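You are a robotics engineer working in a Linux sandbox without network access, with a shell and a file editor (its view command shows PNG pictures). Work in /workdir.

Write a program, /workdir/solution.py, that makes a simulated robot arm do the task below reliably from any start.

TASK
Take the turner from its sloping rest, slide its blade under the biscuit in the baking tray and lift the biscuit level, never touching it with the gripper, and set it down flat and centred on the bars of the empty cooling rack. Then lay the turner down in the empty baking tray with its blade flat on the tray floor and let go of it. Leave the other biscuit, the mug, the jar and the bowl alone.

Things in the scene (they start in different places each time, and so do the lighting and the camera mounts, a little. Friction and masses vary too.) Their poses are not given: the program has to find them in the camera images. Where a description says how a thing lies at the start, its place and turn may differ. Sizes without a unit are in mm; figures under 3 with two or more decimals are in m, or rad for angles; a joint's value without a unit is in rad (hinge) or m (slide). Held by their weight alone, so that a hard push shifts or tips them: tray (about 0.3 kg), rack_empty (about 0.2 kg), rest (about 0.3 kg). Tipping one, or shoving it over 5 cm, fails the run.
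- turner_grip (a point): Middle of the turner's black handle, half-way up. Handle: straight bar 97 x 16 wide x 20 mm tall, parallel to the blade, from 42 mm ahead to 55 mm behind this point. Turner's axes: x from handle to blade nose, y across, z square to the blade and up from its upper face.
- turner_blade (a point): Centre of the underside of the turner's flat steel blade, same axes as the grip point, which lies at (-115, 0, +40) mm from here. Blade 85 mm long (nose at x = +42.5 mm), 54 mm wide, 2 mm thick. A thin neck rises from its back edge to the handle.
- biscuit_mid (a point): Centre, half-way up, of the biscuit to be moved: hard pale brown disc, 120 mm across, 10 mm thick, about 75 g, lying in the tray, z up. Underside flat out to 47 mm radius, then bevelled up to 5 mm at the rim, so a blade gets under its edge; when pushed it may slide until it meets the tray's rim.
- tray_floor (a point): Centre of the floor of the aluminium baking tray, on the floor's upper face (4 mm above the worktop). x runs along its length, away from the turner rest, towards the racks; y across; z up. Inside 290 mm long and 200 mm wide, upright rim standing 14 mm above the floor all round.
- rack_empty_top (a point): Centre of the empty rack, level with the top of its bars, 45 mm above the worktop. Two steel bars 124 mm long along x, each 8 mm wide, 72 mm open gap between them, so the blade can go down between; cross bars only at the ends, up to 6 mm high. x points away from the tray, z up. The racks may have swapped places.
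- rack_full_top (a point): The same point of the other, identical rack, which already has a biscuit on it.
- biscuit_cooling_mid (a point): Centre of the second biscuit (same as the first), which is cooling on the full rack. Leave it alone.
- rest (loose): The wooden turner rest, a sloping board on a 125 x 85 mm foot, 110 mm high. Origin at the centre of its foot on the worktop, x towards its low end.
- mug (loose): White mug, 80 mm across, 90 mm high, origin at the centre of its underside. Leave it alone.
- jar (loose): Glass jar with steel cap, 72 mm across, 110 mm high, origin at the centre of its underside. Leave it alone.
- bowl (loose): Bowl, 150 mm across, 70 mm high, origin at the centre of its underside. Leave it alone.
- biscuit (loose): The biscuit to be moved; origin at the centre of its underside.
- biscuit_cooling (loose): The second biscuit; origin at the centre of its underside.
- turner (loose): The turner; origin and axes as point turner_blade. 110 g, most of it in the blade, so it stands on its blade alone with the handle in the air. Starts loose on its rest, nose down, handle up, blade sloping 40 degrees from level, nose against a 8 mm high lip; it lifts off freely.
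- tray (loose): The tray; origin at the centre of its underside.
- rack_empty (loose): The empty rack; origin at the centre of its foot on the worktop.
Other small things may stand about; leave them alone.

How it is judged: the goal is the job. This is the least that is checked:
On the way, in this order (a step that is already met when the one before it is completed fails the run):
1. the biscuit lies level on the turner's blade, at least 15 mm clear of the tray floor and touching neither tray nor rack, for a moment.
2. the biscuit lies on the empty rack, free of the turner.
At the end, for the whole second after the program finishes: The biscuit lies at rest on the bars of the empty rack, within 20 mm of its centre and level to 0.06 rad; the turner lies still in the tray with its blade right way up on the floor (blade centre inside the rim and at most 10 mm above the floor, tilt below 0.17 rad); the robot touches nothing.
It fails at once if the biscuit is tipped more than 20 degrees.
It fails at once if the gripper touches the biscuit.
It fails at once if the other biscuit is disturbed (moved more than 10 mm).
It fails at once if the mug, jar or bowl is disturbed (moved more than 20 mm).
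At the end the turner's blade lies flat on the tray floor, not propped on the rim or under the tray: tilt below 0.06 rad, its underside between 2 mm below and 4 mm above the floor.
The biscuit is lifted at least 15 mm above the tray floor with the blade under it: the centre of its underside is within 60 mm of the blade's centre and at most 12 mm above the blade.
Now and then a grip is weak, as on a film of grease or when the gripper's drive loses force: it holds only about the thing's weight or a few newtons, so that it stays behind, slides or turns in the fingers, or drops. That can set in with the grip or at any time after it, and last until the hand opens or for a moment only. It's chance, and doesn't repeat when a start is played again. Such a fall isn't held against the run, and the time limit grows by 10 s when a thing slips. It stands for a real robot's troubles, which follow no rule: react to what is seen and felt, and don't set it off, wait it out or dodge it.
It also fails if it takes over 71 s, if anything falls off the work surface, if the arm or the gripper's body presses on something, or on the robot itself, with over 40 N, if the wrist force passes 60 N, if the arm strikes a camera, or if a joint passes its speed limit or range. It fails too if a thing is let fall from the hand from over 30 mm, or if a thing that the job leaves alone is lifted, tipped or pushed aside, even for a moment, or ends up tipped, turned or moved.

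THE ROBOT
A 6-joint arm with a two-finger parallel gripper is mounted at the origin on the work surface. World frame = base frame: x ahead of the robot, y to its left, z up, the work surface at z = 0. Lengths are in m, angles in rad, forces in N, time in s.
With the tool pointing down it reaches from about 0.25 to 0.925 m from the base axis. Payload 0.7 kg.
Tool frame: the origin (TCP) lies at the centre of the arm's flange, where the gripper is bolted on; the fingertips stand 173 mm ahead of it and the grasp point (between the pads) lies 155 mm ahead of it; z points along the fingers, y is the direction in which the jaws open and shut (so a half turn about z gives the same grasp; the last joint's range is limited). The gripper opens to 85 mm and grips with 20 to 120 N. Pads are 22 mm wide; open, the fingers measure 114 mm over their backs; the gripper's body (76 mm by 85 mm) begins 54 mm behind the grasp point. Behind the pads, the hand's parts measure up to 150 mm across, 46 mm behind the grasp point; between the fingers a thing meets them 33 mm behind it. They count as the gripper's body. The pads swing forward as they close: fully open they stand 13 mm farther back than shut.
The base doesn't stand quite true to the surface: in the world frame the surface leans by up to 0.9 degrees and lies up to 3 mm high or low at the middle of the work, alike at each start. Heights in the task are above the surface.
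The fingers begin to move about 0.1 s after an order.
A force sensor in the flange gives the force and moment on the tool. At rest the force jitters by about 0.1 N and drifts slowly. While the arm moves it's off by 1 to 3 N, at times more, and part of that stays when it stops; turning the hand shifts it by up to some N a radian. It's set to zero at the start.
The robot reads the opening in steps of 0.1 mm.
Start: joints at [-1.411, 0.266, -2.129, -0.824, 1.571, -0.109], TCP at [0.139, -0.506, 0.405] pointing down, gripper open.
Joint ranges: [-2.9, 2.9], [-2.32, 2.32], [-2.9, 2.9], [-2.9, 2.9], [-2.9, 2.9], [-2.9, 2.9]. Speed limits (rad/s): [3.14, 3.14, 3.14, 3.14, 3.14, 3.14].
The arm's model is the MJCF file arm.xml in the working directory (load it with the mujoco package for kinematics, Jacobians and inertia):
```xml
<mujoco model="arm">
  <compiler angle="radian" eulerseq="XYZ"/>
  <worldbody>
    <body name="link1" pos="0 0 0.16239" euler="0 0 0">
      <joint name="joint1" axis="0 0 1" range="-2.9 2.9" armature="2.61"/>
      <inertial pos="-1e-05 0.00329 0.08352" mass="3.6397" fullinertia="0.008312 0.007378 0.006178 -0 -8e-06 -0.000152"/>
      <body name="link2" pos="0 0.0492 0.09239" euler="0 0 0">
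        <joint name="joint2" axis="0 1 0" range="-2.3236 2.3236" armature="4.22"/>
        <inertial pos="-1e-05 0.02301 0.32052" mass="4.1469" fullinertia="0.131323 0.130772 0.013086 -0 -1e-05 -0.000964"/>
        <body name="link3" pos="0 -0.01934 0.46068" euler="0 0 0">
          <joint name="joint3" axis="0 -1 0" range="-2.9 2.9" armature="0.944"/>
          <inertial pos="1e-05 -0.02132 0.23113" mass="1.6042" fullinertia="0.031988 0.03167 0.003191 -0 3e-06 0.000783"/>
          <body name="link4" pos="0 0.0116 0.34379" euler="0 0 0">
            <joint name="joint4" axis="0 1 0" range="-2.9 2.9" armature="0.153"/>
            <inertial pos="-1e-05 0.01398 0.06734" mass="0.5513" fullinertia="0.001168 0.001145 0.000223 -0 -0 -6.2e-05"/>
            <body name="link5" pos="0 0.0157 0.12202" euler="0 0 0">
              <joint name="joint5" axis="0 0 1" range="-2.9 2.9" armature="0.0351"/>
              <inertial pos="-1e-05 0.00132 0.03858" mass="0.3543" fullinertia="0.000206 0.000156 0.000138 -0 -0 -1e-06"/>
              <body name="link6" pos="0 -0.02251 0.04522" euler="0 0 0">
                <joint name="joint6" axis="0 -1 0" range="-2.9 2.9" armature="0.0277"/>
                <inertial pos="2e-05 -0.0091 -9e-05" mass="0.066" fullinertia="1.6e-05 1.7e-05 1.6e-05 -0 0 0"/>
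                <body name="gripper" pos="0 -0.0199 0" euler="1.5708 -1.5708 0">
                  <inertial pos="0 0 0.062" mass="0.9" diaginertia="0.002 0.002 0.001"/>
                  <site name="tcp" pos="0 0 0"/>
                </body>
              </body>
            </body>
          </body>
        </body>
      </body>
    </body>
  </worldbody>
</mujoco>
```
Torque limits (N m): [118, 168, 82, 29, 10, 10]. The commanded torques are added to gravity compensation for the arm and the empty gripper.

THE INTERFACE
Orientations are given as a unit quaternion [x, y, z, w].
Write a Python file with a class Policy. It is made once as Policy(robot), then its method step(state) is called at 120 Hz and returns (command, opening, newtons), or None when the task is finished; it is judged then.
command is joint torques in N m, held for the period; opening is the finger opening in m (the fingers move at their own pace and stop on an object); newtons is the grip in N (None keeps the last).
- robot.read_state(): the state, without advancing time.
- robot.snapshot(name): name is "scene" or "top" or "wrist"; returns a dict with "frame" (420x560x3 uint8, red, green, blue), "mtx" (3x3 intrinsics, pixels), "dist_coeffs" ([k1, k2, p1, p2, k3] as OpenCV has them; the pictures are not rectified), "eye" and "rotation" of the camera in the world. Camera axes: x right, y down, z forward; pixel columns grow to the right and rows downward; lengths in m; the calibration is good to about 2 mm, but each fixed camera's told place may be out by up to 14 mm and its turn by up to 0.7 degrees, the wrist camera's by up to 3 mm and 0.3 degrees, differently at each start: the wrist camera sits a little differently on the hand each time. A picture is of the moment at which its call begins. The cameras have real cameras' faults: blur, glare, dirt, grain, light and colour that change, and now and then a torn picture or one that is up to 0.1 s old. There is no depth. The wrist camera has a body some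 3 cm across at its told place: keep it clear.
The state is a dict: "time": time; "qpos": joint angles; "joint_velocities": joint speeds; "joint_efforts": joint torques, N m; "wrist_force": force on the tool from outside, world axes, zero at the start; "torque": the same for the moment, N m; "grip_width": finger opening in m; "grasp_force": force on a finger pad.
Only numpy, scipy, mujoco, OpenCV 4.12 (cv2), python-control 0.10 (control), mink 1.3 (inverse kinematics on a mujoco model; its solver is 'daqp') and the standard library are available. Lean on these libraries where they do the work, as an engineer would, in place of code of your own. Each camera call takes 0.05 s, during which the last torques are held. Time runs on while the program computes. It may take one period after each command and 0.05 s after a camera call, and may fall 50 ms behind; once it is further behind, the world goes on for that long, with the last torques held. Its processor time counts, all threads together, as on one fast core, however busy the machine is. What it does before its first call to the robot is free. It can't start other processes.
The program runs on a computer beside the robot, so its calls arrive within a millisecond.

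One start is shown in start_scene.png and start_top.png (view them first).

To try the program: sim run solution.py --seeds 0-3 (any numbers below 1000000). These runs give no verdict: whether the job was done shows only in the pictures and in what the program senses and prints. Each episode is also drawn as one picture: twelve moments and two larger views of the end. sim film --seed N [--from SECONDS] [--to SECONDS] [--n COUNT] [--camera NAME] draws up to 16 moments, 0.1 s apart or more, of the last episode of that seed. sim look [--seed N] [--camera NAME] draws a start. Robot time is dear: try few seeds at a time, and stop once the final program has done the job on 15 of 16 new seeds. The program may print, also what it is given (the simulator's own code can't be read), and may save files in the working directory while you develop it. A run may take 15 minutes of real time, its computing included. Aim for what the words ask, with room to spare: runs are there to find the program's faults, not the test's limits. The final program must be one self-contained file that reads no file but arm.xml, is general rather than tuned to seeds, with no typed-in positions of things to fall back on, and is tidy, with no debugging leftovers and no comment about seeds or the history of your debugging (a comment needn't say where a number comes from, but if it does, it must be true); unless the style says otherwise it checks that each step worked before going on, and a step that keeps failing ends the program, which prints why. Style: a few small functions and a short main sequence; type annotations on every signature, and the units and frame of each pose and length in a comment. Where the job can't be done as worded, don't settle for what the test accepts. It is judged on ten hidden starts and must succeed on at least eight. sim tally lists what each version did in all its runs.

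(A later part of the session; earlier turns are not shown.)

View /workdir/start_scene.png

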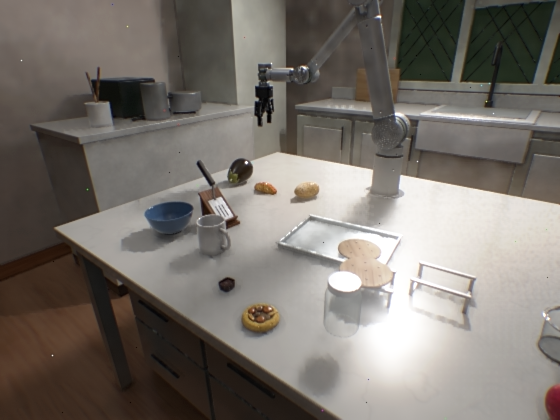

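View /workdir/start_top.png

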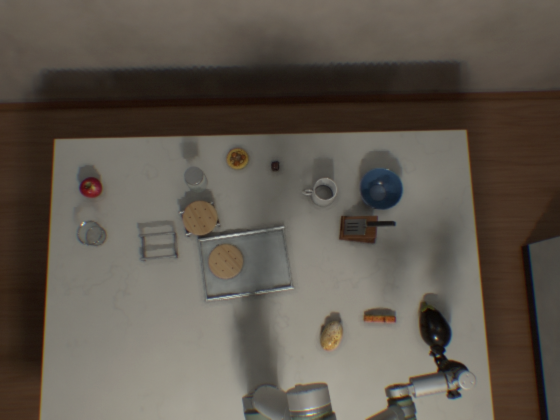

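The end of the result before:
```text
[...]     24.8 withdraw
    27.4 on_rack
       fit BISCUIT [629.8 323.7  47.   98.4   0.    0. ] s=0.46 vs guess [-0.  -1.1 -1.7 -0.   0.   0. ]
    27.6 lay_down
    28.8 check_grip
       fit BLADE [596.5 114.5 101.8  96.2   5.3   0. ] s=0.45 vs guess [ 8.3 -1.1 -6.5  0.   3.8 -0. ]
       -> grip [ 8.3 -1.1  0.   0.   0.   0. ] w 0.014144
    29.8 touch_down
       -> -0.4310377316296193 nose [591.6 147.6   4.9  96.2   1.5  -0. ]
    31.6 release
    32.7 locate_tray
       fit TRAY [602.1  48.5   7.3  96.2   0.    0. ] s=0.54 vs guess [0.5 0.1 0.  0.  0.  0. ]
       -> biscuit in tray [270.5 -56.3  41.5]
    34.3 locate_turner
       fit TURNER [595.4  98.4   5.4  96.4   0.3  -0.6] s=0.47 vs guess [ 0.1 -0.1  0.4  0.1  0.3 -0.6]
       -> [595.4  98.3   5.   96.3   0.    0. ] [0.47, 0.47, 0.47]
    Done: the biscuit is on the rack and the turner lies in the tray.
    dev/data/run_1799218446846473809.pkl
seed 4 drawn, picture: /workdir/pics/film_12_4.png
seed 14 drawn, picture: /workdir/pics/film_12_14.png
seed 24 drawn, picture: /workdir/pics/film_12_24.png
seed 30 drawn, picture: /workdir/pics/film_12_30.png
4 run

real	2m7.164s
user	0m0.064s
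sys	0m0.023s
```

```bash
cd /workdir; python dev/show.py 6846473809 24 33; cp m.png m1.png; cp p.png p1.png; python dev/show.py 6417059331 9.5 14;  python -c "
import cv2,numpy as np
a=cv2.imread('m.png');b=cv2.imread('m1.png');cv2.imwrite('m.png',np.vstack([a[357:714],b[714:1428]]))"
```

View /workdir/m.png

View /workdir/p.png

View /workdir/p1.png

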